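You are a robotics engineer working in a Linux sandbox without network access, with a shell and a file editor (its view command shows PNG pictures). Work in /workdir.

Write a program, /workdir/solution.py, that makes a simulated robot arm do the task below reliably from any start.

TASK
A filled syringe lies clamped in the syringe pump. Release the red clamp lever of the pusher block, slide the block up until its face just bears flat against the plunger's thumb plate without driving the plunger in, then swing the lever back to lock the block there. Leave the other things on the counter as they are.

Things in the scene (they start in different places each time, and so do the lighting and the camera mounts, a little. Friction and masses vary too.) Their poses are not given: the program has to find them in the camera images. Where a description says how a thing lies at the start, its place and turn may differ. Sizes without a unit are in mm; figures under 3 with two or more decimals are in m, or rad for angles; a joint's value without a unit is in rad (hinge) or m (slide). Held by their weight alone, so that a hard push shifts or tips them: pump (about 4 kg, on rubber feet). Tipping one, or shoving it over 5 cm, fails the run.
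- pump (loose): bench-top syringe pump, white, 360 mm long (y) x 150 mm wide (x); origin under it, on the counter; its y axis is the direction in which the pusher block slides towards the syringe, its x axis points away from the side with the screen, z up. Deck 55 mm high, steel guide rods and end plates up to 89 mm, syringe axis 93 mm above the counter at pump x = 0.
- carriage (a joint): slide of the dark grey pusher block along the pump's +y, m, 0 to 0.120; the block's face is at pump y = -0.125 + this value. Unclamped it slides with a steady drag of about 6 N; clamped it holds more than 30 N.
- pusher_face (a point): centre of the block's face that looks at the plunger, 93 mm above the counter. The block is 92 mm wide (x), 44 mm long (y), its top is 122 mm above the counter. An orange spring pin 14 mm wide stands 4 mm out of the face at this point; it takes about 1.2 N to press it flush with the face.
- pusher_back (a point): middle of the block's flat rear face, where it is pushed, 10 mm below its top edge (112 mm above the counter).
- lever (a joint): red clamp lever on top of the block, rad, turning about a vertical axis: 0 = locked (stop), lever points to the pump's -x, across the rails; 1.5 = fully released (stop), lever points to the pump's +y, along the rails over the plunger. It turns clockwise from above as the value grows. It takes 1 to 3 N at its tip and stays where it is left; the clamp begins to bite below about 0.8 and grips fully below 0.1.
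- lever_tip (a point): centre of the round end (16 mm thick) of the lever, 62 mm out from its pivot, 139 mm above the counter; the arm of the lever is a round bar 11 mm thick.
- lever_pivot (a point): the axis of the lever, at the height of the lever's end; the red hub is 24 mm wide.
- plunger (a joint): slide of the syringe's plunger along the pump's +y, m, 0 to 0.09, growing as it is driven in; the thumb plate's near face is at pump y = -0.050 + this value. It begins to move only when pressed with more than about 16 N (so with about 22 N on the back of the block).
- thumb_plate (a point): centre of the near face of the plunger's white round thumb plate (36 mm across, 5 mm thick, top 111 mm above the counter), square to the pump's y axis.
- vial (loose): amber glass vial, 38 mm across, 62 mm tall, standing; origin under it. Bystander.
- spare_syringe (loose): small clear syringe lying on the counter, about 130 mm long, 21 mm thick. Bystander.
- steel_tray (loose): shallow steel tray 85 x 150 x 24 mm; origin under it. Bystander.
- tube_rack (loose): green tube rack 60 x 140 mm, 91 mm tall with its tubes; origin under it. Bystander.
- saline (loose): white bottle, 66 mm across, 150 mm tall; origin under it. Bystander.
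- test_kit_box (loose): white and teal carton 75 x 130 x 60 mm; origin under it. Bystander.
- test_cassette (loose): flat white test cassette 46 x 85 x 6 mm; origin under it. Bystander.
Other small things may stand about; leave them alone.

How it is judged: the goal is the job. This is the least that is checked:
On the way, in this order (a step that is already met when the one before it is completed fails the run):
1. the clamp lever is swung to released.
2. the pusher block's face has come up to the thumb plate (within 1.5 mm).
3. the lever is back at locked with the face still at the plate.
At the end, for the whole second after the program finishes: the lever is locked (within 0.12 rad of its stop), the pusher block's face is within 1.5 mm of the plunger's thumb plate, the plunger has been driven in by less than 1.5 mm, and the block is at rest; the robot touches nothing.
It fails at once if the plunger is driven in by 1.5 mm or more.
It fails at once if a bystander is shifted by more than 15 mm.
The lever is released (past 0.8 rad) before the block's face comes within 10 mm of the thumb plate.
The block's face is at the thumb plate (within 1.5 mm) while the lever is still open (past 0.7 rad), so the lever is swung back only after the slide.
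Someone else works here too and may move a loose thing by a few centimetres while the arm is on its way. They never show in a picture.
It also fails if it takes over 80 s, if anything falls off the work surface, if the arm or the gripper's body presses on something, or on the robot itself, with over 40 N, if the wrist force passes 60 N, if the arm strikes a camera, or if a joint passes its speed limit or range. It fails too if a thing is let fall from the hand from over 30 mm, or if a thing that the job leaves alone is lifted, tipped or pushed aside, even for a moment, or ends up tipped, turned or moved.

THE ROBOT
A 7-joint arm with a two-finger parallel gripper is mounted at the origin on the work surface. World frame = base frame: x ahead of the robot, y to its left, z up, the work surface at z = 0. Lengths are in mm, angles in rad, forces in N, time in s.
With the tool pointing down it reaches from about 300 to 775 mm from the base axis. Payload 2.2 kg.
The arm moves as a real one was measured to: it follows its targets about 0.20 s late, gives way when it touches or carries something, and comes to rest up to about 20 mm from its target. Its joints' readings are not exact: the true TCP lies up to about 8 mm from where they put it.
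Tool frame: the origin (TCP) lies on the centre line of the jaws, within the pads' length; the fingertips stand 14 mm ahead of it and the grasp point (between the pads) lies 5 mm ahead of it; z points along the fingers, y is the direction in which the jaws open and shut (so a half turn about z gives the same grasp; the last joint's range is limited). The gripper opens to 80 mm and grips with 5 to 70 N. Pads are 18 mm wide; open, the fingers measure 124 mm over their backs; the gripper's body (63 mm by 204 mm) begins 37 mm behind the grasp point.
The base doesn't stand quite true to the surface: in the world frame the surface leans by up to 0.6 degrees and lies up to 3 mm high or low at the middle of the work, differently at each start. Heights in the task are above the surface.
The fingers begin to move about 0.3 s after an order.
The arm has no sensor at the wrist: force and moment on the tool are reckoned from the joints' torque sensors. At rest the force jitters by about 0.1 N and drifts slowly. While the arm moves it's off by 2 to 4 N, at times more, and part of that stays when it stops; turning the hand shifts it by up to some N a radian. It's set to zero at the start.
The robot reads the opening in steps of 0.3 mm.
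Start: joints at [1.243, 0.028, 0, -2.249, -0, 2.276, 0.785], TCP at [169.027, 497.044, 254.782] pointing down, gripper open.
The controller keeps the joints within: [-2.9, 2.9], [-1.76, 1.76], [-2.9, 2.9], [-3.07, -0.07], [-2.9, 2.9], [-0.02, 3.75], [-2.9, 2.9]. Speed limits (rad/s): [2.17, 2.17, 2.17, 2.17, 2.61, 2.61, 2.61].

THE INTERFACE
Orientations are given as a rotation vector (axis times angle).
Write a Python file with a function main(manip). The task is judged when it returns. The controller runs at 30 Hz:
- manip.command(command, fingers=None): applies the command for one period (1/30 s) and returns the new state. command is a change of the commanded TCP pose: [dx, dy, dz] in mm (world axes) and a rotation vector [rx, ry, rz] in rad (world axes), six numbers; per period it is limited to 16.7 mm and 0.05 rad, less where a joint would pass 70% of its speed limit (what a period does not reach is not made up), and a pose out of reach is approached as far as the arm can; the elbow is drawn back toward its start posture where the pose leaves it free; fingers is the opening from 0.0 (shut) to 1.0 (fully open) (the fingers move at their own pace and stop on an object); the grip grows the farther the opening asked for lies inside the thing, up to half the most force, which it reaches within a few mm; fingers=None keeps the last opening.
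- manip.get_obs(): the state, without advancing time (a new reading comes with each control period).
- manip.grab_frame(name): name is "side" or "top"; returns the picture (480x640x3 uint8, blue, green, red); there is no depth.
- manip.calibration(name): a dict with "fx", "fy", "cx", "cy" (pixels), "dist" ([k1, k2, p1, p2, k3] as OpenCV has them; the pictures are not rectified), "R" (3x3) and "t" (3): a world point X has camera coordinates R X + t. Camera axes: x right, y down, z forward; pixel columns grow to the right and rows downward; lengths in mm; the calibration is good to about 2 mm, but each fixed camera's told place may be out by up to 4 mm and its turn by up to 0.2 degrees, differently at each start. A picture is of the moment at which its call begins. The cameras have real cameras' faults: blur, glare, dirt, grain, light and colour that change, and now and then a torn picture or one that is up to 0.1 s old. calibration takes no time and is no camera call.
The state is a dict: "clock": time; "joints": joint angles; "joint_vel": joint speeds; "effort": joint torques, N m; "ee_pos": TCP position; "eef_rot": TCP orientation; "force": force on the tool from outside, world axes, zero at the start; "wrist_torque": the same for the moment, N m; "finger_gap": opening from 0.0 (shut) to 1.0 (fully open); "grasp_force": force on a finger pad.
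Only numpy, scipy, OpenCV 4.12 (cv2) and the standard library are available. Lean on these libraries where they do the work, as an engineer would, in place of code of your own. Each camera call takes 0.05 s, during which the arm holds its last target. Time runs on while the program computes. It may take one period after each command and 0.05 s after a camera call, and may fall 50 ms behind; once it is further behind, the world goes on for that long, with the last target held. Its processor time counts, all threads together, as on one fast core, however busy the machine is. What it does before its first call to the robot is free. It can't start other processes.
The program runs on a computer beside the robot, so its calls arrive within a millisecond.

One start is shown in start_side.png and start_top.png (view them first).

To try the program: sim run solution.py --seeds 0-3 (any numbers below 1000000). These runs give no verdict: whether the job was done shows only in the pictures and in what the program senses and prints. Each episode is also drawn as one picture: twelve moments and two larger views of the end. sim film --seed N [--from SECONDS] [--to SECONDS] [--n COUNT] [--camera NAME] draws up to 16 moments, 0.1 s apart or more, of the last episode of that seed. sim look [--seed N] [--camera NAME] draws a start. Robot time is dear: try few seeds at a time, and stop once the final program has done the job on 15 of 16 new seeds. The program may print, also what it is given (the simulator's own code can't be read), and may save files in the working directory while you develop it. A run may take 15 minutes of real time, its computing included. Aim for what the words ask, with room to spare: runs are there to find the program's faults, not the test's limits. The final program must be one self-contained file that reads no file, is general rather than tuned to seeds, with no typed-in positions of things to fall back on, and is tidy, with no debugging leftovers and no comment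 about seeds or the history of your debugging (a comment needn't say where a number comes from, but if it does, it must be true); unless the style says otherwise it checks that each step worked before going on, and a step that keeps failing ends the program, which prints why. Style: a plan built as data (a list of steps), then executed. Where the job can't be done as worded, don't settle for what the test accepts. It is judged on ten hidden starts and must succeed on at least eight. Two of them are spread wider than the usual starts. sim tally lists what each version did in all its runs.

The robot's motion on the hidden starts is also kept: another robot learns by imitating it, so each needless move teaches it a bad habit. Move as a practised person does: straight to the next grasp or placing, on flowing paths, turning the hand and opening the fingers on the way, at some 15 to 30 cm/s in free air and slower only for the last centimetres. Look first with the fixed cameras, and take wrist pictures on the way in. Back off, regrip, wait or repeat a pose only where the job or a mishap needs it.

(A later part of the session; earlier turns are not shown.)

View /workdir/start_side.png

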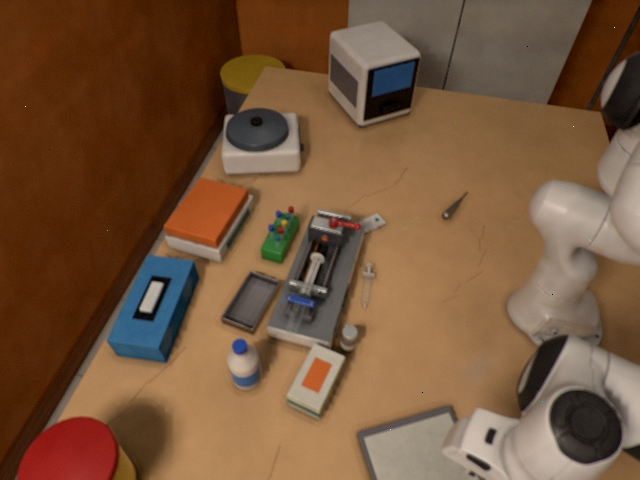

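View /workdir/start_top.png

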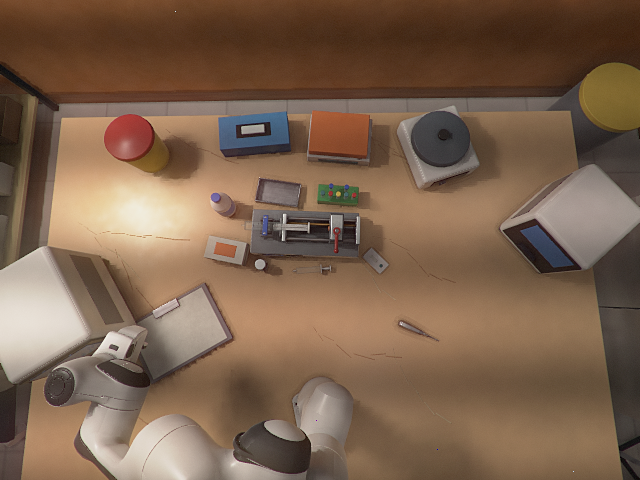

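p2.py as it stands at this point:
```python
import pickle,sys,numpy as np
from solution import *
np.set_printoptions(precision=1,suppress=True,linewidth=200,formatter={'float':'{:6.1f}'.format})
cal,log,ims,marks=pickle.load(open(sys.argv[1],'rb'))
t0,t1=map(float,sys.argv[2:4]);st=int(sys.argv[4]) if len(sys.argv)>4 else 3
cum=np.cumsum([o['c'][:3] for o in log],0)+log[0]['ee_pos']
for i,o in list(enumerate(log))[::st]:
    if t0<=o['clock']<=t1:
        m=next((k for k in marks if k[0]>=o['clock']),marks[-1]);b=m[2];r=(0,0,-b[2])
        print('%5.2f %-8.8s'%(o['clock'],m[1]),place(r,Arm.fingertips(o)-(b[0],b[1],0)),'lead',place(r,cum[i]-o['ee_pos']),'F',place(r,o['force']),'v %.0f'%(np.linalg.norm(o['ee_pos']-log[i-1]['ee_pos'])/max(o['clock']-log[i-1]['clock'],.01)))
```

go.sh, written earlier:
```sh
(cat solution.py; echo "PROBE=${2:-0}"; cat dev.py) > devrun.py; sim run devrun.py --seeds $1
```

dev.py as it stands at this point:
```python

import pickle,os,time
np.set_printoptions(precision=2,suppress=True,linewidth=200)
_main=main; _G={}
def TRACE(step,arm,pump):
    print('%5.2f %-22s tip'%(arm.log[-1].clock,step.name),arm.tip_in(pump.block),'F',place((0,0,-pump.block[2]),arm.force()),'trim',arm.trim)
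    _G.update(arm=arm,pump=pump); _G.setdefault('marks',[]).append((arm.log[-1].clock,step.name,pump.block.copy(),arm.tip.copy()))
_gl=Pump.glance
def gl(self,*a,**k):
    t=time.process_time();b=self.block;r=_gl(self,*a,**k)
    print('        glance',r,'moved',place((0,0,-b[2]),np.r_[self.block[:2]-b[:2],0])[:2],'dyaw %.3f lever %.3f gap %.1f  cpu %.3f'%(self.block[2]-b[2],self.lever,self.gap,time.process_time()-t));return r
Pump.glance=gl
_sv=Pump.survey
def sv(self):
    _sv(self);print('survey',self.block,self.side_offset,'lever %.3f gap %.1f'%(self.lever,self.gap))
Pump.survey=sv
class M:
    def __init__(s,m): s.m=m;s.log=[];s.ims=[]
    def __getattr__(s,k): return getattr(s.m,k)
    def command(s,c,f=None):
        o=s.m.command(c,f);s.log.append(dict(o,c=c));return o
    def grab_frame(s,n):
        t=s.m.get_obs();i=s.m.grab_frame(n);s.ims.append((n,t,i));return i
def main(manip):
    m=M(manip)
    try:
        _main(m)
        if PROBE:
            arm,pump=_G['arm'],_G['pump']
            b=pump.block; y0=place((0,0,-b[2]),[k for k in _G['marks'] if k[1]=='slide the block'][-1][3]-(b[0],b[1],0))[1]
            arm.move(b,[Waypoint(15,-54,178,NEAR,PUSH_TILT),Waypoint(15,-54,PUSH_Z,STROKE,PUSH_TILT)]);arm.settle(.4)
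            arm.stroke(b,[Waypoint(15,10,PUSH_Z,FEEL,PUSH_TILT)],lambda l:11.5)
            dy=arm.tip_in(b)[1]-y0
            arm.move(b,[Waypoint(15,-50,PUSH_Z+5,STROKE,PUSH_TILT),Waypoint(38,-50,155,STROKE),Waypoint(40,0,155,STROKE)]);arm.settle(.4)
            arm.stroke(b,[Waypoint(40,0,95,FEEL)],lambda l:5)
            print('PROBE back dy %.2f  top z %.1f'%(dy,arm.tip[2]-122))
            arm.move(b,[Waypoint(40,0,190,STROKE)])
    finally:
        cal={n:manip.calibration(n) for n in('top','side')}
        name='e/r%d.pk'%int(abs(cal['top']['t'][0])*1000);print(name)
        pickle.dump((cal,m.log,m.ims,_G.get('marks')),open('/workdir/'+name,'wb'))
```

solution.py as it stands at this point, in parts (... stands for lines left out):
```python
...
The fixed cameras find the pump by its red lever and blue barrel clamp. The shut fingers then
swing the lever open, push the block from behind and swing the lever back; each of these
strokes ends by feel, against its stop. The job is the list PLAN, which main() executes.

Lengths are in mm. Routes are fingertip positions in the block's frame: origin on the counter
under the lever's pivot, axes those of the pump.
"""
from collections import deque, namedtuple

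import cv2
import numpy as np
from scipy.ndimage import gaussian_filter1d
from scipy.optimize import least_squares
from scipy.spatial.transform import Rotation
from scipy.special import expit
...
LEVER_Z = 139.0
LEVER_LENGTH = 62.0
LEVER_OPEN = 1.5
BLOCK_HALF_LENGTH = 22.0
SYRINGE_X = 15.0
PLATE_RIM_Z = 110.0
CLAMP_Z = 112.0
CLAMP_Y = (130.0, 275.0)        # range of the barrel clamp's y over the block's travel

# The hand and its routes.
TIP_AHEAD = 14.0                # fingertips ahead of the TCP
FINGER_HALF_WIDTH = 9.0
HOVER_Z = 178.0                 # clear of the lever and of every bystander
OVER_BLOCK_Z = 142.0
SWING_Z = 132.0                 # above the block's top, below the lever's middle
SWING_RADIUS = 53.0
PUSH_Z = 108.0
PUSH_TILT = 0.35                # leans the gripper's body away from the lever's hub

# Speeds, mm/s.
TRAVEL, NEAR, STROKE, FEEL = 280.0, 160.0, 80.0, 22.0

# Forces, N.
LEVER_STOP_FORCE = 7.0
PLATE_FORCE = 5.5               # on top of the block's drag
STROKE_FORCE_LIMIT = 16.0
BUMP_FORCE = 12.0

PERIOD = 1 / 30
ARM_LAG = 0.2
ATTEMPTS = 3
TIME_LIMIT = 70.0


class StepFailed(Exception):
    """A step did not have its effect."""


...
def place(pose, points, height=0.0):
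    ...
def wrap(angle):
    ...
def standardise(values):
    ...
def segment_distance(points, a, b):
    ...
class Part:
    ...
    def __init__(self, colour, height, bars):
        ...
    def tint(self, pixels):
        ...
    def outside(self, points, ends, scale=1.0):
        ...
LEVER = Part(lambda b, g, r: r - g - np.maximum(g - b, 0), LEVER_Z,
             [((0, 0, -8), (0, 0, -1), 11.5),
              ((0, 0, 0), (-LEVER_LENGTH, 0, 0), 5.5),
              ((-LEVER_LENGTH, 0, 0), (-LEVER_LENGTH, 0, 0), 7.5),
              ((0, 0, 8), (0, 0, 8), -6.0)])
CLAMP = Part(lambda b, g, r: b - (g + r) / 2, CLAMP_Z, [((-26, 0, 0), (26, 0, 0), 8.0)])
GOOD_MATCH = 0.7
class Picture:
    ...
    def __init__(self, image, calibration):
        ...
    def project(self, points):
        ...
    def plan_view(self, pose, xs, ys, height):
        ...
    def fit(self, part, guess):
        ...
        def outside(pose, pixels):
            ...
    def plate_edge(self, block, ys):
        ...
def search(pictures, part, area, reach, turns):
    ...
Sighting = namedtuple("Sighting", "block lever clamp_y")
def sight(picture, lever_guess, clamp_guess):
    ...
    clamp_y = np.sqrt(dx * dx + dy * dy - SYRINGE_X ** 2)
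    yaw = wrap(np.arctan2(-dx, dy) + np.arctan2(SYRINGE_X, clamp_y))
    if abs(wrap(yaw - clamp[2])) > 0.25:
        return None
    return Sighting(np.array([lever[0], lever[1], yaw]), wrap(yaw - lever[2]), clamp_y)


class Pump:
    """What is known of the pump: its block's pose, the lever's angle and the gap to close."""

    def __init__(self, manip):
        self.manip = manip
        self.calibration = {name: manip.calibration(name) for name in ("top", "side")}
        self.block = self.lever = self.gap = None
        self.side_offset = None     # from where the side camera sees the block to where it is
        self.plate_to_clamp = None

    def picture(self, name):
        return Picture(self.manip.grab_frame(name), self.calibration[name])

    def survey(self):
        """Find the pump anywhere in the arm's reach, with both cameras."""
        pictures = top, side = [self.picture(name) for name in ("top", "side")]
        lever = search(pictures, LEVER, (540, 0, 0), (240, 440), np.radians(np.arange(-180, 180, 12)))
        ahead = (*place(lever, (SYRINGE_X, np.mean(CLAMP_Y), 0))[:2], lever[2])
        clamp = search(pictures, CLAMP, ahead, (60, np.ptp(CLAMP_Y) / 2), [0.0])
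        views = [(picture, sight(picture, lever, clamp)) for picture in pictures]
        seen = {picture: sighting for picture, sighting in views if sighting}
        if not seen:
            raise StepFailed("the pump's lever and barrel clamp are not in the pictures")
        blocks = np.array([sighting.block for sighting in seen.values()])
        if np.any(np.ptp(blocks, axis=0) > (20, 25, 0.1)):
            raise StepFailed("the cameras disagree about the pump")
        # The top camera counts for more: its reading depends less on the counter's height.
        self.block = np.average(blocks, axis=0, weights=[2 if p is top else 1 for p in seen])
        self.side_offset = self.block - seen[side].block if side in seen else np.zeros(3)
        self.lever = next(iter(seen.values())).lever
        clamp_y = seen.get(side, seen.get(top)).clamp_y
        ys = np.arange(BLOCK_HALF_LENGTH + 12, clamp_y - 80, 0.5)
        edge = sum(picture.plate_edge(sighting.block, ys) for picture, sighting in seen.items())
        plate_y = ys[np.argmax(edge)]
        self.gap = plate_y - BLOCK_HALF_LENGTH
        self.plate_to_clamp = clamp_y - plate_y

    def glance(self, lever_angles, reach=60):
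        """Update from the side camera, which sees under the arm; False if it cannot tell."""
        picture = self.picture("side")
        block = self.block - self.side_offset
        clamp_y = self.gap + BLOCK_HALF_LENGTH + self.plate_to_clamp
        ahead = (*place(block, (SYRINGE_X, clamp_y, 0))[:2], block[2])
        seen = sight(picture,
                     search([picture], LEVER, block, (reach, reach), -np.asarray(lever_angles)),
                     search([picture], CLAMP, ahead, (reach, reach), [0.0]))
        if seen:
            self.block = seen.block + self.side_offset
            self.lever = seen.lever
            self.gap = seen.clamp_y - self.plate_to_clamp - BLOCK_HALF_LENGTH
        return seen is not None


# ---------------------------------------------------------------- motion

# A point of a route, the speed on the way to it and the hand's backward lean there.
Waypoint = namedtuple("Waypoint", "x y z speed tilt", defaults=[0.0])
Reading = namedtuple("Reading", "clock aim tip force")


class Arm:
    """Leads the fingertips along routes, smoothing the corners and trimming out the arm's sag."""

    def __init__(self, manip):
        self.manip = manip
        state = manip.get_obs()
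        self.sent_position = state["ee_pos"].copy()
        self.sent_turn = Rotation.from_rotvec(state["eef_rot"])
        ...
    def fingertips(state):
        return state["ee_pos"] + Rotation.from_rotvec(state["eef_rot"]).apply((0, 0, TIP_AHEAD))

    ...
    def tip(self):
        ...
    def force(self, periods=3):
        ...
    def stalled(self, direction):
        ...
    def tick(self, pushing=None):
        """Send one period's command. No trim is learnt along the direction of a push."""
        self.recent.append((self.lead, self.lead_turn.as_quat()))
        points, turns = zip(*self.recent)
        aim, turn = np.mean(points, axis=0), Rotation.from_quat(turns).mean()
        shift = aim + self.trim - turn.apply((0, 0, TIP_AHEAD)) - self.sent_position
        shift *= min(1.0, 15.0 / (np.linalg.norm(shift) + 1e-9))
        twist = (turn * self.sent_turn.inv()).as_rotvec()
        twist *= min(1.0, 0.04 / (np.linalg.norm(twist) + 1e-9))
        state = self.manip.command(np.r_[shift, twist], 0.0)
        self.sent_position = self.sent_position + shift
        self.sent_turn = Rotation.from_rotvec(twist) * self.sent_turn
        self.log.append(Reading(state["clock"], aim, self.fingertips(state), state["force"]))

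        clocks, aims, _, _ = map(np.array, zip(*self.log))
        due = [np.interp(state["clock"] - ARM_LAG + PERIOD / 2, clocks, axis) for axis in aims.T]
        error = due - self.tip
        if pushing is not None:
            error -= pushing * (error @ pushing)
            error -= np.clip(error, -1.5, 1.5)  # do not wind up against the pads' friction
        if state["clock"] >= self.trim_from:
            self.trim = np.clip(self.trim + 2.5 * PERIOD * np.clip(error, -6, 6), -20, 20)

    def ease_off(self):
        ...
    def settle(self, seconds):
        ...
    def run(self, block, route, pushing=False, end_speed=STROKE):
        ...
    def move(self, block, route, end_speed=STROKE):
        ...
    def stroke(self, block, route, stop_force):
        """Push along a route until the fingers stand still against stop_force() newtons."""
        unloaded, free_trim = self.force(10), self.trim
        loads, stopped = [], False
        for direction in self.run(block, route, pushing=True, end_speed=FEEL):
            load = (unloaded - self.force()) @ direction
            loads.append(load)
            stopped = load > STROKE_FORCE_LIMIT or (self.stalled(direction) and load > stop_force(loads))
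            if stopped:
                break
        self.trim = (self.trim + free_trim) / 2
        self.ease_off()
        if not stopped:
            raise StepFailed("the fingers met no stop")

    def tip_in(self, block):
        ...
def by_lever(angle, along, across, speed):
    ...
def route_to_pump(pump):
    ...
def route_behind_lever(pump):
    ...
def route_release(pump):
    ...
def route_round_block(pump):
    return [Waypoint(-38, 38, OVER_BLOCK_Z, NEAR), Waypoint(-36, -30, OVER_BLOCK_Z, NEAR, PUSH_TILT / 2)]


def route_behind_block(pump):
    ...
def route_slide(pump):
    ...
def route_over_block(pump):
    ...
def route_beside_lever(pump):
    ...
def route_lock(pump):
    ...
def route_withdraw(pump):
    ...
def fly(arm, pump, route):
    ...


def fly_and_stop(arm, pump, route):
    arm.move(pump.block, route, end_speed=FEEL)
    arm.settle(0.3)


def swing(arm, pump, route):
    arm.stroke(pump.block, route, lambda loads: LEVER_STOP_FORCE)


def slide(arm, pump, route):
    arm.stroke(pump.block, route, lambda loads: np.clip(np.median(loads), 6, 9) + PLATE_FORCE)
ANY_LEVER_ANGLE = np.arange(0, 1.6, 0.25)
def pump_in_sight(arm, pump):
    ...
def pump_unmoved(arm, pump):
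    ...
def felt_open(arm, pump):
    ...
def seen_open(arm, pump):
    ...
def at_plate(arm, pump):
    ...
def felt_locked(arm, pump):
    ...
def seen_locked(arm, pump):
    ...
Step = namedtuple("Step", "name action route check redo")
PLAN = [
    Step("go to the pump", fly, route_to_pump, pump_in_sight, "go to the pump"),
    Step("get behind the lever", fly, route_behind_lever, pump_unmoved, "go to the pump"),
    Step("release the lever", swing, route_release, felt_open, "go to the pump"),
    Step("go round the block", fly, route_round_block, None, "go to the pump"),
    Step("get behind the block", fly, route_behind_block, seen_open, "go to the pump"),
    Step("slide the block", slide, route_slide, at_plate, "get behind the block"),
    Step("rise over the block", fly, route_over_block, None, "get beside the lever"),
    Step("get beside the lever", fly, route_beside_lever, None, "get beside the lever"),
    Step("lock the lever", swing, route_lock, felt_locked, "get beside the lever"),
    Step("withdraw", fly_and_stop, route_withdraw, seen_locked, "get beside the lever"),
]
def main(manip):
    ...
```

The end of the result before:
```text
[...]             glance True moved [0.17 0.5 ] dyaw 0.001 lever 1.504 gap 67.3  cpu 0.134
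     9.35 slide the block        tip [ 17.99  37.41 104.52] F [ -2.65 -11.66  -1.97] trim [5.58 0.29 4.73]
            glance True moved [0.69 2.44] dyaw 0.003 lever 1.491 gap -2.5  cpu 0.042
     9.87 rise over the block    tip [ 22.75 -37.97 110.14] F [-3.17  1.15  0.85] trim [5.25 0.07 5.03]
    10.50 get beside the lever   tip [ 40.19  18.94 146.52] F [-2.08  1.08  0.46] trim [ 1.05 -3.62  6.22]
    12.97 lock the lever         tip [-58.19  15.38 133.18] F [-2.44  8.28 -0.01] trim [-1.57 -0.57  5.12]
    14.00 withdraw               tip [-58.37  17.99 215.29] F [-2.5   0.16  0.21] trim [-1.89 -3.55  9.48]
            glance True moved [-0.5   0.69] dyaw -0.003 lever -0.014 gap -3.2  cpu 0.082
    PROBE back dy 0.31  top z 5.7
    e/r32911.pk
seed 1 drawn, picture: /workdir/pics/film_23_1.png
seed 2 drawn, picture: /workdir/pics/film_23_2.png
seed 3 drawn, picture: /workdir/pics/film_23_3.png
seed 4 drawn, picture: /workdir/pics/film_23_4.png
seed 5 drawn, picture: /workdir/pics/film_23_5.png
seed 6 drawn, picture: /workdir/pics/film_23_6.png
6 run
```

```bash
cd /workdir; cat > p3.py <<'E'
import pickle,sys,numpy as np
from solution import *
np.set_printoptions(precision=1,suppress=True,linewidth=220)
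rows=[]
for f in sys.argv[1:]:
    cal,log,ims,marks=pickle.load(open(f,'rb'))
    m=[k for k in marks if k[1]=='slide the block'][-1];b=m[2];r=(0,0,-b[2])
    L=[o for o in log if m[0]-1.0<o['clock']<m[0]+.25][::2]
    y=np.array([place(r,Arm.fingertips(o))[1] for o in L]);print(f,'y',y-y.max());print('      F',np.array([-place(r,o['force'])[1] for o in L]))
    side=[i for i in ims if i[0]=='side'];top=[i for i in ims if i[0]=='top']
    b0=marks[0][2];T=[]
    ys=np.arange(30,200,.25);xs=np.arange(45,-15,-.25)
    for im,n in ((top[0],'top'),(side[0],'side'),(side[-1],'side')):
        p=Picture(im[2],cal[n]);T.append(p.plan_view(b0,xs,ys,110))
        e=p.plate_edge(b0,ys[::2]); k=np.argmax(e[20:-60])+20; cv2.line(T[-1],(2*k,0),(2*k,30),(0,255,0))
    rows.append(np.vstack(T[1:]))
rows+=[rows[0]*0]*(-len(rows)%3)
cv2.imwrite('pics/z.png',np.vstack([np.hstack(rows[i:i+3]) for i in range(0,len(rows),3)]))
E
python3 p3.py e/r930.pk e/r34016.pk e/r9042.pk e/r12182.pk e/r14613.pk e/r32911.pk
```

View /workdir/pics/z.png

```text
e/r930.pk y [-20.8 -15.8 -11.5  -8.1  -5.7  -4.1  -3.1  -2.4  -1.6  -0.8  -0.3  -0.3  -0.2  -0.1  -0.1  -0.1   0.   -0.2]
      F [ 6.   5.6  5.5  5.9  7.5  6.2  6.3  5.9  5.1  7.6  9.4  9.3 10.1 10.9 11.1 12.4 12.7 10. ]
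e/r34016.pk y [-27.8 -22.6 -17.7 -13.6 -10.4  -8.2  -6.5  -5.2  -3.9  -2.9  -1.9  -0.9  -0.2  -0.2  -0.1  -0.1   0.   -0.1]
      F [ 8.6  9.6  8.3  6.6  8.   8.3  7.9  6.9  8.2  8.4  9.3  9.9 12.4 12.3 13.5 14.3 14.4 12.4]
e/r9042.pk y [-8.6 -7.3 -6.  -4.6 -3.4 -2.4 -1.5 -0.5 -0.5 -0.4 -0.3 -0.3 -0.2 -0.2 -0.1  0.  -0.1 -0.3]
      F [ 7.3  7.   7.3  8.2  7.9  7.9  8.4  9.6  8.6  9.7 10.8 12.2 12.5 12.7 13.2 13.5 13.2 10.3]
e/r12182.pk y [-20.1 -17.1 -14.7 -12.9 -11.2  -9.7  -8.2  -6.6  -5.   -3.5  -2.3  -1.1  -0.2  -0.2  -0.1  -0.1   0.   -0.1]
      F [ 4.7  4.8  5.4  4.3  6.2  5.1  3.8  5.4  5.2  5.2  5.7  7.4 11.2 10.3 11.3 12.9 13.6 10.9]
e/r14613.pk y [-8.1 -6.8 -5.5 -4.1 -3.  -2.1 -1.2 -0.5 -0.4 -0.4 -0.3 -0.3 -0.2 -0.1 -0.1  0.  -0.1 -0.4]
      F [10.6 10.4 11.8 11.2 12.1 12.4 10.8 12.7 12.9 13.  13.9 15.  15.9 16.3 16.8 18.4 17.1 11.9]
e/r32911.pk y [-19.3 -15.9 -13.5 -11.7 -10.3  -9.   -7.7  -6.4  -5.   -3.6  -2.5  -1.5  -0.5  -0.2  -0.1   0.   -0.1  -0.3]
      F [ 6.8  5.8  5.6  5.8  4.5  5.3  5.7  7.2  6.8  4.5  5.7  6.9  8.5 10.5 11.7 13.6 12.9 10. ]
```

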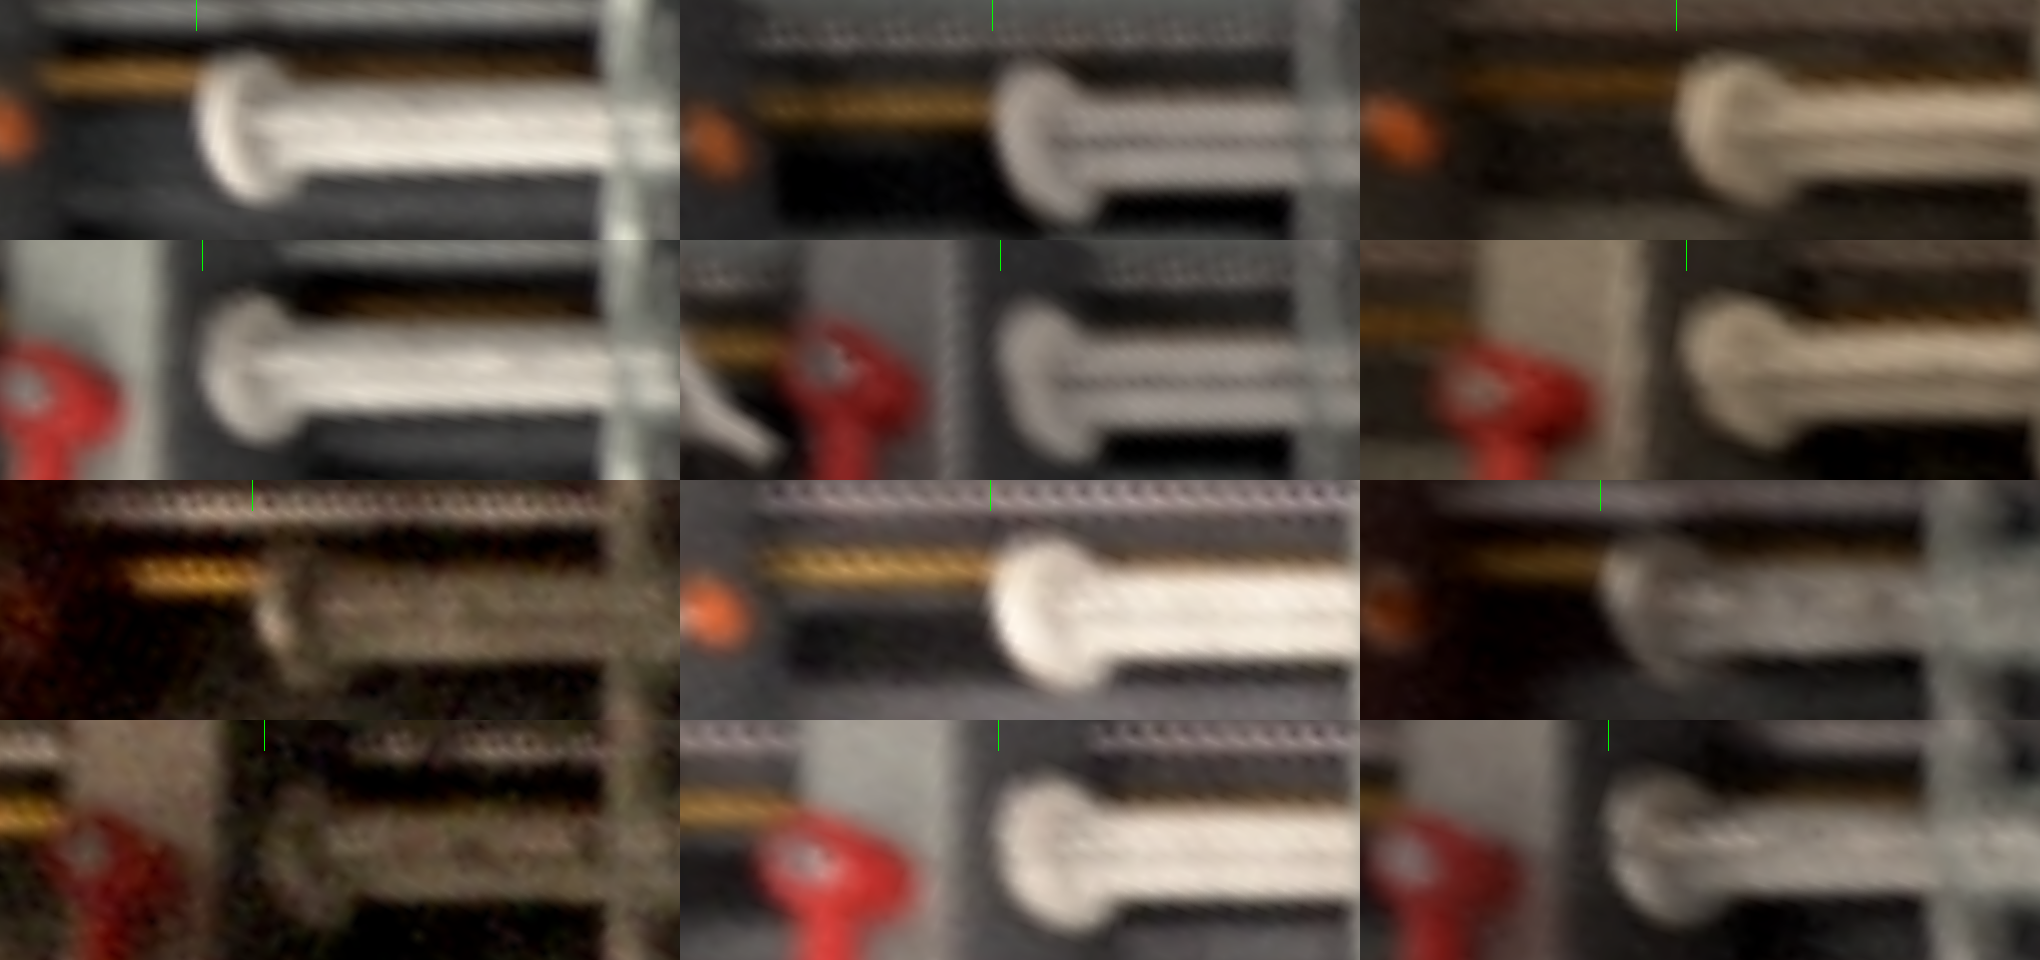

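```bash
cd /workdir; python3 p2.py e/r12182.pk 4.8 11 | cut -c1-110; python3 - <<'E'
s=open('solution.py').read()
def rep(a,b):
    global s
    assert s.count(a)==1,a
    s=s.replace(a,b)
rep('''FINGER_HALF_WIDTH = 9.0
''','''TIP_SAG = 3.0                   # the fingertips hang this much lower than the joints say
FINGER_HALF_WIDTH = 9.0
''')
rep("SWING_Z = 132.0 ","SWING_Z = 131.0 ")
rep("SWING_RADIUS = 53.0\nPUSH_Z = 108.0","PUSH_Z = 107.0")
rep("LEVER_STOP_FORCE = 7.0\n","RELEASE_FORCE = 7.0\nLOCK_FORCE = 9.0\n")
rep('''        return state["ee_pos"] + Rotation.from_rotvec(state["eef_rot"]).apply((0, 0, TIP_AHEAD))''',
'''        return state["ee_pos"] + tip_offset(Rotation.from_rotvec(state["eef_rot"]))''')
rep("turn.apply((0, 0, TIP_AHEAD)) - self.sent","tip_offset(turn) - self.sent")
rep('''class Arm:
''','''def tip_offset(turn):
    return turn.apply((0, 0, TIP_AHEAD)) - (0, 0, TIP_SAG)


class Arm:
''')
rep("unloaded, free_trim = self.force(10), self.trim","unloaded = self.force(10)")
rep("        self.trim = (self.trim + free_trim) / 2\n","")
rep('''    def picture(self, name):
        return Picture(self.manip.grab_frame(name), self.calibration[name])
''','''    def picture(self, name, frames=1):
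        """One frame, or the median of three, which removes tears and grain."""
        images = [self.manip.grab_frame(name) for _ in range(frames)]
        if frames == 3:
            a, b, c = images
            images = [np.clip(c, np.minimum(a, b), np.maximum(a, b))]
        return Picture(images[0], self.calibration[name])
''')
rep('[self.picture(name) for name in ("top", "side")]','[self.picture(name, frames=3) for name in ("top", "side")]')
rep("np.arange(-180, 180, 12)","np.arange(-84, 85, 12)")
i=s.index("    def glance(");j=s.index("# ---------------------------------------------------------------- motion")
s=s[:i]+'''    def glance(self, lever_angles, reach):
        """Update from the side camera, which sees under the arm; False if it cannot tell.

        A picture that shows something unexpected is believed only when another confirms it.
        """
        block = self.block - self.side_offset
        clamp_y = self.gap + BLOCK_HALF_LENGTH + self.plate_to_clamp
        ahead = (*place(block, (SYRINGE_X, clamp_y, 0))[:2], block[2])
        earlier = [Sighting(block, self.lever, clamp_y)]
        for _ in range(3):
            picture = self.picture("side")
            seen = sight(picture,
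                         search([picture], LEVER, block, (reach, reach), -np.asarray(lever_angles)),
                         search([picture], CLAMP, ahead, (reach, reach), [0.0]))
            if seen is None:
                continue
            if any(agree(seen, other) for other in earlier):
                self.block = seen.block + self.side_offset
                self.lever = seen.lever
                self.gap = seen.clamp_y - self.plate_to_clamp - BLOCK_HALF_LENGTH
                return True
            earlier.append(seen)
        return False

    def close_gap(self):
        """Take the block to have slid up to the plate."""
        self.block = np.r_[place(self.block, (0, self.gap, 0))[:2], self.block[2]]
        self.gap = 0.0


'''+s[j:]
rep('''class Pump:
''','''def agree(a, b):
    return (np.all(np.abs(a.block - b.block) < (4.5, 4.5, 0.03))
            and abs(a.lever - b.lever) < 0.09 and abs(a.clamp_y - b.clamp_y) < 4.5)


class Pump:
''')
rep("Waypoint(-38, 38, OVER_BLOCK_Z, NEAR), Waypoint(-36, -30,","Waypoint(-48, 38, OVER_BLOCK_Z, NEAR), Waypoint(-42, -28,")
i=s.index("def swing(")
s=s[:i]+'''def release(arm, pump, route):
    arm.stroke(pump.block, route, lambda loads: RELEASE_FORCE)
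    pump.lever = LEVER_OPEN


def slide(arm, pump, route):
    # Most of the stroke is steady sliding, so its median load is the block's drag.
    arm.stroke(pump.block, route, lambda loads: np.clip(np.median(loads), 6, 9) + PLATE_FORCE)
    pump.close_gap()


def lock(arm, pump, route):
    arm.stroke(pump.block, route, lambda loads: LOCK_FORCE)
    pump.lever = 0.0


def lift_clear(arm, pump):
    """After a mishap: rise to where the side camera sees the lever, and look again."""
    x, y, _ = arm.tip_in(pump.block)
    arm.settle(0.3)
    arm.move(pump.block, [Waypoint(x, y, HOVER_Z, STROKE), Waypoint(x, min(y, -20), HOVER_Z + 20, NEAR)],
             end_speed=FEEL)
    arm.settle(0.3)
    pump.glance(ANY_LEVER_ANGLE, reach=100)


# ---------------------------------------------------------------- checks
# Each stroke has already felt its stop; where the camera cannot tell, that evidence stands.

def follow_pump(pump):
    pump.glance(pump.lever + np.array([-0.2, 0, 0.2]), reach=80)


def pump_unmoved(pump):
    before = pump.block
    follow_pump(pump)
    if np.linalg.norm(pump.block[:2] - before[:2]) > 10:
        raise StepFailed("the pump has been moved")


def lever_open(pump):
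    if pump.glance(ANY_LEVER_ANGLE, reach=50) and pump.lever < LEVER_OPEN - 0.12:
        raise StepFailed(f"the lever stands at {pump.lever:.2f} rad, short of released")


def block_at_plate(pump):
    if pump.glance([pump.lever], reach=100):
        if pump.gap > 4:
            raise StepFailed(f"the block is {pump.gap:.0f} mm short of the plate")
        # Touch has placed the plate better than the pictures did.
        pump.plate_to_clamp += pump.gap
        pump.gap = 0.0


def lever_locked(pump):
    if pump.glance(ANY_LEVER_ANGLE, reach=50) and pump.lever > 0.1:
        raise StepFailed(f"the lever stands at {pump.lever:.2f} rad, short of locked")


def block_stayed(pump):
    if pump.gap > 1.5:
        raise StepFailed(f"the block has slipped {pump.gap:.1f} mm back from the plate")


# ---------------------------------------------------------------- plan

# After a failure the hand lifts clear and the plan resumes at the step named by redo.
Step = namedtuple("Step", "name action route check redo")
PLAN = [
    Step("go to the pump", fly, route_to_pump, follow_pump, "go to the pump"),
    Step("get behind the lever", fly, route_behind_lever, pump_unmoved, "go to the pump"),
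    Step("release the lever", release, route_release, None, "go to the pump"),
    Step("go round the block", fly, route_round_block, None, "go to the pump"),
    Step("get behind the block", fly, route_behind_block, lever_open, "go to the pump"),
    Step("slide the block", slide, route_slide, block_at_plate, "get behind the block"),
    Step("rise over the block", fly, route_over_block, None, "get beside the lever"),
    Step("get beside the lever", fly, route_beside_lever, None, "get beside the lever"),
    Step("lock the lever", lock, route_lock, None, "get beside the lever"),
    Step("withdraw", fly_and_stop, route_withdraw, lever_locked, "get beside the lever"),
    Step("confirm the block's place", None, None, block_stayed, "go to the pump"),
]


def find_pump(manip):
    pump = Pump(manip)
    for attempt in range(1, ATTEMPTS + 1):
        try:
            pump.survey()
            return pump
        except StepFailed:
            if attempt == ATTEMPTS:
                raise


def execute(plan, arm, pump):
    names = [step.name for step in plan]
    failures = Counter()
    index, from_above = 0, False
    while index < len(plan):
        step = plan[index]
        try:
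            if step.action:
                route = step.route(pump)
                if from_above:
                    route.insert(0, route[0]._replace(z=HOVER_Z, speed=NEAR))
                step.action(arm, pump, route)
            if step.check:
                step.check(pump)
            index, from_above = index + 1, False
        except StepFailed as failure:
            print(f"{step.name}: {failure}")
            failures[step.name] += 1
            lift_clear(arm, pump)
            if failures[step.name] == ATTEMPTS:
                raise StepFailed(f"'{step.name}' failed {ATTEMPTS} times") from failure
            if arm.log[-1].clock > LAST_RETRY:
                raise StepFailed(f"no time is left to try '{step.name}' again") from failure
            index, from_above = names.index(step.redo), True


def main(manip):
    try:
        pump = find_pump(manip)
        execute(PLAN, Arm(manip), pump)
    except StepFailed as failure:
        print(f"Stopped: {failure}.")
    else:
        print("Done: the block is locked against the thumb plate.")
'''
rep("TIME_LIMIT = 70.0","LAST_RETRY = 60.0               # s; a later retry might not finish in time")
rep("import deque, namedtuple","import Counter, deque, namedtuple")
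rep("CLAMP_Y = (130.0, 275.0)        # range of the barrel clamp's y over the block's travel\n","CLAMP_Y = (130.0, 275.0)        # range of the barrel clamp's y over the block's travel\nANY_LEVER_ANGLE = np.linspace(0, LEVER_OPEN, 7)\n")
open('solution.py','w').write(s)
d=open('dev.py').read()
d=d.replace("_gl=Pump.glance","""def _w(st):
    def act(arm,pump,route):
        b=pump.block
        try: st.action(arm,pump,route)
        finally:
            n=pump.block;pump.block=b;TRACE(st,arm,pump);pump.block=n
    return st._replace(action=act) if st.action else st
PLAN[:]=[_w(s) for s in PLAN]
_gl=Pump.glance""")
d=d.replace("""            arm.move(b,[Waypoint(40,0,190,STROKE)])
""","""            arm.move(b,[Waypoint(40,0,190,STROKE),Waypoint(-60,-330,230,TRAVEL)]);arm.settle(.6)
            for _ in range(3): m.grab_frame('top')
""")
open('dev.py','w').write(d)
E
bash go.sh 7-10 1
```

```text
 4.83 release  [ -18.5   43.4  130.1] lead [  16.8    7.4   -0.3] F [  -4.2   -2.3    3.2] v 1
 4.92 release  [ -18.4   43.4  130.1] lead [  18.9    7.6   -0.2] F [  -4.9   -1.3    3.4] v 1
 5.03 go round [ -18.4   43.4  130.2] lead [  19.6    4.4   -1.7] F [  -6.7   -1.4    2.9] v 1
 5.12 go round [ -18.4   43.3  130.1] lead [  11.4    3.7   -1.3] F [  -8.0   -0.4    3.8] v 2
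 5.22 go round [ -18.6   43.4  130.0] lead [   0.1    1.5    2.3] F [  -6.1   -1.5    5.8] v 2
 5.33 go round [ -19.2   43.5  130.1] lead [  -6.9   -5.3    7.0] F [   0.4    0.6    1.3] v 9
 5.42 go round [ -20.8   43.1  130.2] lead [  -7.9  -18.6    8.5] F [   1.5    3.2    1.0] v 24
 5.53 go round [ -23.2   38.9  130.8] lead [  -5.4  -31.0    8.4] F [   1.2    1.6   -0.4] v 67
 5.62 go round [ -24.6   28.4  131.6] lead [  -4.7  -37.9    9.1] F [   1.2    3.7   -1.0] v 135
 5.72 get behi [ -24.8   11.8  132.6] lead [  -3.8  -38.0    9.1] F [   0.9    1.8    0.2] v 185
 5.83 get behi [ -24.8   -7.0  134.1] lead [   1.4  -33.5    7.3] F [   2.0    1.0    0.5] v 196
 5.92 get behi [ -23.3  -24.8  136.0] lead [   7.8  -26.8    4.1] F [   0.3   -0.1   -1.6] v 178
 6.03 get behi [ -18.9  -40.0  137.3] lead [   9.1  -16.4   -0.1] F [   1.9    1.7   -1.6] v 156
 6.12 get behi [ -14.6  -51.5  137.7] lead [   9.5   -5.1   -5.5] F [   0.7   -0.3   -1.4] v 108
 6.22 get behi [ -12.6  -57.8  136.9] lead [  13.0    2.0  -10.7] F [   1.4    0.5    0.5] v 54
 6.33 get behi [ -10.9  -59.4  134.1] lead [  17.9    4.8  -14.7] F [   1.5   -2.3    0.5] v 41
 6.47 slide th [  -4.2  -57.9  126.9] lead [  19.1    3.7  -14.2] F [   0.9    0.7   -1.5] v 73
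 6.58 slide th [   0.8  -56.4  120.9] lead [  18.8    6.4  -12.8] F [   0.5    1.0   -1.3] v 79
 6.67 slide th [   5.7  -54.3  115.3] lead [  15.8   12.2   -9.0] F [   3.4    1.1   -2.3] v 77
 6.78 slide th [   9.9  -50.1  110.7] lead [  12.7   16.3   -5.0] F [   1.1    0.3   -0.9] v 75
 6.88 slide th [  12.6  -42.9  107.9] lead [  10.7   17.4   -2.2] F [   2.4   -1.6   -2.4] v 86
 6.97 slide th [  13.9  -34.1  106.7] lead [   9.4   16.7   -1.0] F [   0.9   -8.7   -1.6] v 90
 7.08 slide th [  14.1  -30.0  106.5] lead [   9.2   20.6   -0.8] F [  -0.2   -6.4    1.5] v 29
 7.17 slide th [  14.0  -27.0  106.6] lead [   9.2   25.7   -0.9] F [   1.8   -6.6   -0.1] v 33
 7.28 slide th [  14.0  -22.2  106.6] lead [   9.1   28.9   -0.9] F [   1.3   -6.8    0.2] v 56
 7.38 slide th [  14.1  -15.3  106.6] lead [   9.0   30.0   -0.9] F [   0.7   -5.9    0.2] v 75
 7.47 slide th [  14.1   -7.4  106.6] lead [   8.8   30.1   -0.8] F [   1.2   -8.1   -1.4] v 80
 7.58 slide th [  14.2    0.6  106.6] lead [   8.7   30.0   -0.8] F [   0.3   -6.7   -1.9] v 79
 7.67 slide th [  14.3    8.2  106.6] lead [   8.6   27.8   -0.8] F [  -0.0   -7.0   -1.9] v 76
 7.78 slide th [  14.3   15.2  106.6] lead [   8.5   23.7   -0.8] F [   0.7   -6.4   -2.3] v 66
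 7.88 slide th [  14.3   20.7  106.5] lead [   8.4   20.5   -0.7] F [   1.3   -4.8   -1.1] v 48
 7.97 slide th [  14.4   24.4  106.5] lead [   8.4   19.0   -0.7] F [   0.0   -5.4   -0.8] v 33
 8.07 slide th [  14.4   27.1  106.5] lead [   8.4   18.5   -0.7] F [   0.6   -5.3   -0.7] v 25
 8.18 slide th [  14.4   29.4  106.5] lead [   8.4   18.3   -0.7] F [   1.1   -5.1   -0.9] v 23
 8.28 slide th [  14.4   31.7  106.5] lead [   8.4   18.2   -0.7] F [   0.4   -4.7    0.3] v 23
 8.38 slide th [  14.4   34.1  106.5] lead [   8.4   18.1   -0.7] F [   1.3   -5.2   -0.6] v 24
 8.47 slide th [  14.5   36.2  106.5] lead [   8.4   18.1   -0.7] F [  -0.2   -6.5   -0.4] v 20
 8.57 slide th [  14.5   38.0  106.5] lead [   8.3   18.5   -0.7] F [   0.9   -7.4   -0.9] v 17
 8.68 slide th [  14.5   38.9  106.5] lead [   8.3   19.7   -0.7] F [   0.6  -10.4    1.1] v 1
 8.78 slide th [  14.5   39.0  106.5] lead [   8.3   21.9   -0.7] F [   0.2  -11.3    0.8] v 1
 8.93 rise ove [  14.0  -30.9  106.5] lead [   5.6   19.4    0.7] F [  -0.7  -13.7    2.0] v 1
 9.03 rise ove [  14.0  -31.0  106.5] lead [   6.0    7.2    1.3] F [  -0.7  -10.9    0.9] v 3
 9.12 rise ove [  14.3  -31.5  106.6] lead [   7.5   -4.6    4.3] F [  -0.7   -4.2   -0.1] v 8
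 9.22 rise ove [  15.1  -33.0  106.8] lead [  10.2   -7.6   10.2] F [   2.1    1.7    0.3] v 24
 9.32 rise ove [  17.9  -36.5  107.7] lead [  14.2   -5.1   19.7] F [   1.0    0.6   -1.4] v 55
 9.43 get besi [  23.5  -41.1  111.2] lead [  16.0    2.0   28.1] F [   0.4    1.0   -2.2] v 92
 9.53 get besi [  31.2  -44.4  119.6] lead [  11.8   14.8   25.9] F [   1.5   -0.1   -2.9] v 131
 9.62 get besi [  38.0  -41.0  131.0] lead [   5.7   27.0   16.0] F [   3.5   -1.1   -0.2] v 147
 9.72 get besi [  40.8  -29.0  140.1] lead [   3.5   30.9    7.8] F [   2.4   -0.3   -2.3] v 169
 9.82 get besi [  39.1  -12.6  146.1] lead [   6.2   30.3    1.6] F [   1.6    0.4    0.5] v 186
 9.93 get besi [  36.3    4.6  149.8] lead [  10.6   28.2   -5.3] F [   1.5    2.5   -0.6] v 178
10.03 lock the [  34.8   20.8  150.7] lead [  13.5   24.3  -12.4] F [  -0.1    0.3    1.5] v 163
10.12 lock the [  35.1   35.7  148.0] lead [   9.4   15.2  -14.6] F [   0.6    0.0    1.4] v 149
10.22 lock the [  35.2   46.6  141.7] lead [   1.7    4.3  -10.2] F [   2.1    2.4   -0.4] v 116
10.32 lock the [  32.6   51.0  134.2] lead [  -3.8   -0.8   -3.6] F [   1.3    1.7   -0.2] v 83
10.43 lock the [  29.7   51.9  129.6] lead [  -8.9   -2.3    0.9] F [   0.8    0.1    0.5] v 43
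10.53 lock the [  26.4   51.9  127.3] lead [ -13.6   -2.0    3.6] F [   1.0    2.1    0.3] v 43
10.62 lock the [  23.2   52.1  126.4] lead [ -18.4   -1.5    5.4] F [   4.3    0.9    0.7] v 31
10.72 lock the [  18.9   52.1  126.8] lead [ -22.0   -1.7    6.1] F [   3.4    1.0   -1.8] v 50
10.82 lock the [  13.0   51.9  126.7] lead [ -23.9   -2.7    7.2] F [   5.2    0.5   -0.1] v 63
10.93 lock the [   6.3   51.3  127.0] lead [ -25.1   -3.7    7.8] F [   4.9    2.1   -1.4] v 69
seed 7: ran (27.19 s, 0.12 s of it while the program computed)
  peaks (forces smoothed over 0.04 s; joint_speed as a share of its limit): {'wrist_N': 14.66, 'joint_speed': 0.37}
  printed:
    survey [565.09  29.26  -0.19] [-2.18 -0.58 -0.  ] lever -0.001 gap 100.0
     2.73 go to the pump         tip [-108.9     5.82  186.59] F [0.33 0.13 0.69] trim [ 7.33  0.52 -4.57]
            glance True moved [ 0.28 -0.14] dyaw 0.001 lever 0.025 gap 100.1  cpu 0.055
     3.38 get behind the lever   tip [-55.64 -33.11 151.39] F [-0.18 -0.29  0.96] trim [11.66 -0.65 -3.72]
            glance True moved [0.07 0.1 ] dyaw 0.000 lever 0.025 gap 100.0  cpu 0.048
     5.12 release the lever      tip [-18.99  45.04 130.06] F [-7.24 -2.88  4.84] trim [10.48  2.89 -1.98]
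     5.83 go round the block     tip [-32.21  27.72 132.65] F [-1.31  2.35  0.31] trim [ 6.98 -0.31  1.52]
     6.59 get behind the block   tip [ -9.83 -53.99 131.01] F [-0.18 -0.97  2.25] trim [5.5  3.27 0.9 ]
            glance True moved [-0.48  0.81] dyaw -0.002 lever 1.515 gap 99.2  cpu 0.069
     9.68 slide the block        tip [ 15.63  69.33 106.01] F [ -4.3  -13.42   3.86] trim [ 9.74  3.26 -0.06]
            glance True moved [0.88 0.13] dyaw 0.008 lever 1.506 gap -0.1  cpu 0.023
    10.19 rise over the block    tip [ 21.24 -35.07 110.32] F [-1.41 -0.59 -0.9 ] trim [9.41 2.9  0.17]
    10.82 get beside the lever   tip [ 37.34  17.87 150.1 ] F [-0.46  0.88  1.11] trim [ 5.84 -1.73  2.7 ]
    13.62 lock the lever         tip [-55.47  16.89 133.53] F [2.31 8.61 1.82] trim [-4.19  5.6   2.89]
    14.66 withdraw               tip [-59.72  18.34 215.68] F [-1.19  0.1  -0.24] trim [-1.56 -2.67  8.46]
            glance True moved [-0.14  0.39] dyaw -0.001 lever 0.026 gap -0.4  cpu 0.071
    Done: the block is locked against the thumb plate.
    PROBE back dy -0.32  top z 3.8
    e/r14998.pk
seed 8: ran (27.97 s)
  peaks (forces smoothed over 0.04 s; joint_speed as a share of its limit): {'wrist_N': 15.06, 'joint_speed': 0.41}
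  printed:
    survey [578.86 -91.66   0.15] [1.67 2.35 0.  ] lever 0.000 gap 49.5
     3.13 go to the pump         tip [-82.43  23.55 185.08] F [ 2.17  0.76 -0.91] trim [12.85 -4.67 -6.72]
            glance True moved [ 0.13 -0.26] dyaw 0.005 lever 0.013 gap 49.9  cpu 0.046
     3.75 get behind the lever   tip [-52.74 -34.63 150.42] F [ 4.29 -0.37 -0.94] trim [11.15 -2.95 -2.56]
            glance True moved [-0.06  1.86] dyaw -0.001 lever -0.018 gap 47.8  cpu 0.053
     6.07 release the lever      tip [-19.47  48.73 133.48] F [-3.38 -1.32  1.64] trim [-2.09 -3.4   2.73]
     6.77 go round the block     tip [-46.2   14.91 139.21] F [ 4.07  0.01 -1.32] trim [-4.17 -2.72  5.37]
     7.53 get behind the block   tip [ -8.95 -50.28 125.19] F [ 3.45 -0.67 -1.84] trim [ 6.92 -1.2  -2.56]
            glance True moved [-0.05 -0.87] dyaw -0.001 lever 1.497 gap 48.6  cpu 0.071
    10.08 slide the block        tip [ 17.91  19.17 105.09] F [  5.69 -13.21  -8.7 ] trim [-3.79 -1.2  11.88]
            glance True moved [0.18 1.45] dyaw -0.000 lever 1.493 gap -1.4  cpu 0.026
    10.60 rise over the block    tip [ 16.36 -38.67 115.62] F [ 3.08 -0.24 -3.56] trim [-3.53 -1.32 11.67]
    11.23 get beside the lever   tip [ 47.75  19.16 146.3 ] F [ 4.67 -0.18 -1.11] trim [-1.04 -3.63  5.  ]
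    13.80 lock the lever         tip [-57.6   15.36 132.26] F [7.32 8.36 0.28] trim [-10.69  -1.53   3.65]
    14.83 withdraw               tip [-62.54  18.47 214.73] F [ 3.13 -0.34 -1.24] trim [-2.58 -2.46  8.74]
            glance True moved [0.09 0.07] dyaw 0.003 lever -0.007 gap 0.2  cpu 0.064
    Done: the block is locked against the thumb plate.
    PROBE back dy -0.06  top z 0.1
    e/r45984.pk
seed 9: ran (28.77 s)
  peaks (forces smoothed over 0.04 s; joint_speed as a share of its limit): {'wrist_N': 14.68, 'joint_speed': 0.55}
  printed:
    survey [ 549.92 -269.73    0.32] [ 2.59 -8.4  -0.  ] lever -0.002 gap 78.5
     3.70 go to the pump         tip [-59.76  21.82 183.62] F [ 0.1   0.73 -1.5 ] trim [13.78 -9.75 -9.93]
            glance True moved [-0.11  0.02] dyaw 0.001 lever -0.090 gap 78.7  cpu 0.053
     4.38 get behind the lever   tip [-47.57 -41.66 147.77] F [ 0.39  2.03 -0.7 ] trim [ 9.32 -7.2  -1.9 ]
            glance True moved [0.18 0.32] dyaw 0.001 lever -0.079 gap 78.2  cpu 0.064
     6.40 release the lever      tip [-27.89  41.14 133.76] F [-6.58 -2.53  1.17] trim [-6.7   0.55  4.46]
     7.03 go round the block     tip [-54.1   25.67 142.23] F [-0.76  2.58 -2.23] trim [-5.17 -1.    5.25]
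     7.80 get behind the block   tip [ -9.   -51.76 120.98] F [-0.58  1.25 -1.11] trim [ 6.33 -8.24 -3.29]
            glance True moved [-0.06 -2.09] dyaw -0.000 lever 1.500 gap 80.3  cpu 0.071
    10.68 slide the block        tip [ 14.71  42.35 108.78] F [  3.23 -11.08  -5.93] trim [-2.31 -9.16  9.83]
            glance True moved [-0.28 -1.07] dyaw -0.002 lever 1.496 gap 1.0  cpu 0.028
    11.13 rise over the block    tip [ 14.31 -43.14 118.22] F [-1.44  1.82 -2.22] trim [-2.31 -9.16  9.83]
    11.77 get beside the lever   tip [ 53.55  10.95 143.03] F [ 0.29  1.69 -1.91] trim [-5.13 -2.95  6.12]
    14.80 lock the lever         tip [-60.6    8.54 133.24] F [-2.1  10.79  2.19] trim [-0.6  -2.38  0.89]
    15.93 withdraw               tip [-57.74  18.49 214.73] F [ 0.38  1.23 -1.98] trim [-2.78 -1.99  8.03]
            glance True moved [0.05 0.24] dyaw 0.001 lever -0.046 gap 0.0  cpu 0.066
    Done: the block is locked against the thumb plate.
    PROBE back dy -0.09  top z 0.0
    e/r3657.pk
seed 10: ran (28.03 s)
  peaks (forces smoothed over 0.04 s; joint_speed as a share of its limit): {'wrist_N': 16.34, 'joint_speed': 0.47}
  printed:
    survey [ 493.89 -209.7    -0.25] [ 0.65 -5.19 -0.  ] lever 0.001 gap 63.5
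     3.30 go to the pump         tip [-94.9   17.47 185.05] F [-0.89 -0.12  0.15] trim [ 12.47 -11.91  -6.13]
            glance True moved [-0.19  0.04] dyaw -0.001 lever -0.023 gap 63.6  cpu 0.065
     3.95 get behind the lever   tip [-49.21 -38.93 149.26] F [-0.21 -0.27  0.3 ] trim [ 9.43 -9.54 -5.01]
            glance True moved [-0.11  0.06] dyaw -0.001 lever -0.035 gap 63.6  cpu 0.059
     6.30 release the lever      tip [-18.6   46.3  134.37] F [-7.76 -0.08  2.46] trim [-2.98 -0.83  1.64]
     7.00 go round the block     tip [-45.21  17.21 138.18] F [-0.36  1.24 -0.43] trim [-4.79 -0.96  4.83]
     7.77 get behind the block   tip [-10.13 -53.08 128.51] F [-0.26 -0.23  0.29] trim [ 5.8  -4.73 -2.09]
            glance True moved [-0.   -0.53] dyaw 0.000 lever 1.514 gap 64.0  cpu 0.059
    10.52 slide the block        tip [ 17.64  30.44 103.01] F [ -3.04 -13.2   -7.38] trim [ 2.36 -4.75 15.18]
            glance True moved [ 0.68 -0.93] dyaw 0.005 lever 1.510 gap 1.1  cpu 0.026
    11.03 rise over the block    tip [ 21.65 -41.79 118.14] F [-2.02 -0.05 -0.63] trim [ 2.15 -4.63 14.71]
    11.67 get beside the lever   tip [ 43.19  19.19 151.1 ] F [-1.48 -0.1   0.65] trim [ 0.78 -4.16  5.28]
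    14.33 lock the lever         tip [-57.35  14.15 133.55] F [-2.06  8.27  3.06] trim [-3.31  3.37  1.04]
    15.40 withdraw               tip [-60.49  17.81 213.99] F [-0.32 -0.67 -0.08] trim [-2.86 -3.39  7.95]
            glance True moved [-0.44  1.38] dyaw -0.002 lever -0.034 gap -1.4  cpu 0.074
    Done: the block is locked against the thumb plate.
    PROBE back dy -0.22  top z 1.3
    e/r42866.pk
seed 7 drawn, picture: /workdir/pics/film_27_7.png
seed 8 drawn, picture: /workdir/pics/film_27_8.png
seed 9 drawn, picture: /workdir/pics/film_27_9.png
seed 10 drawn, picture: /workdir/pics/film_27_10.png
4 run
```

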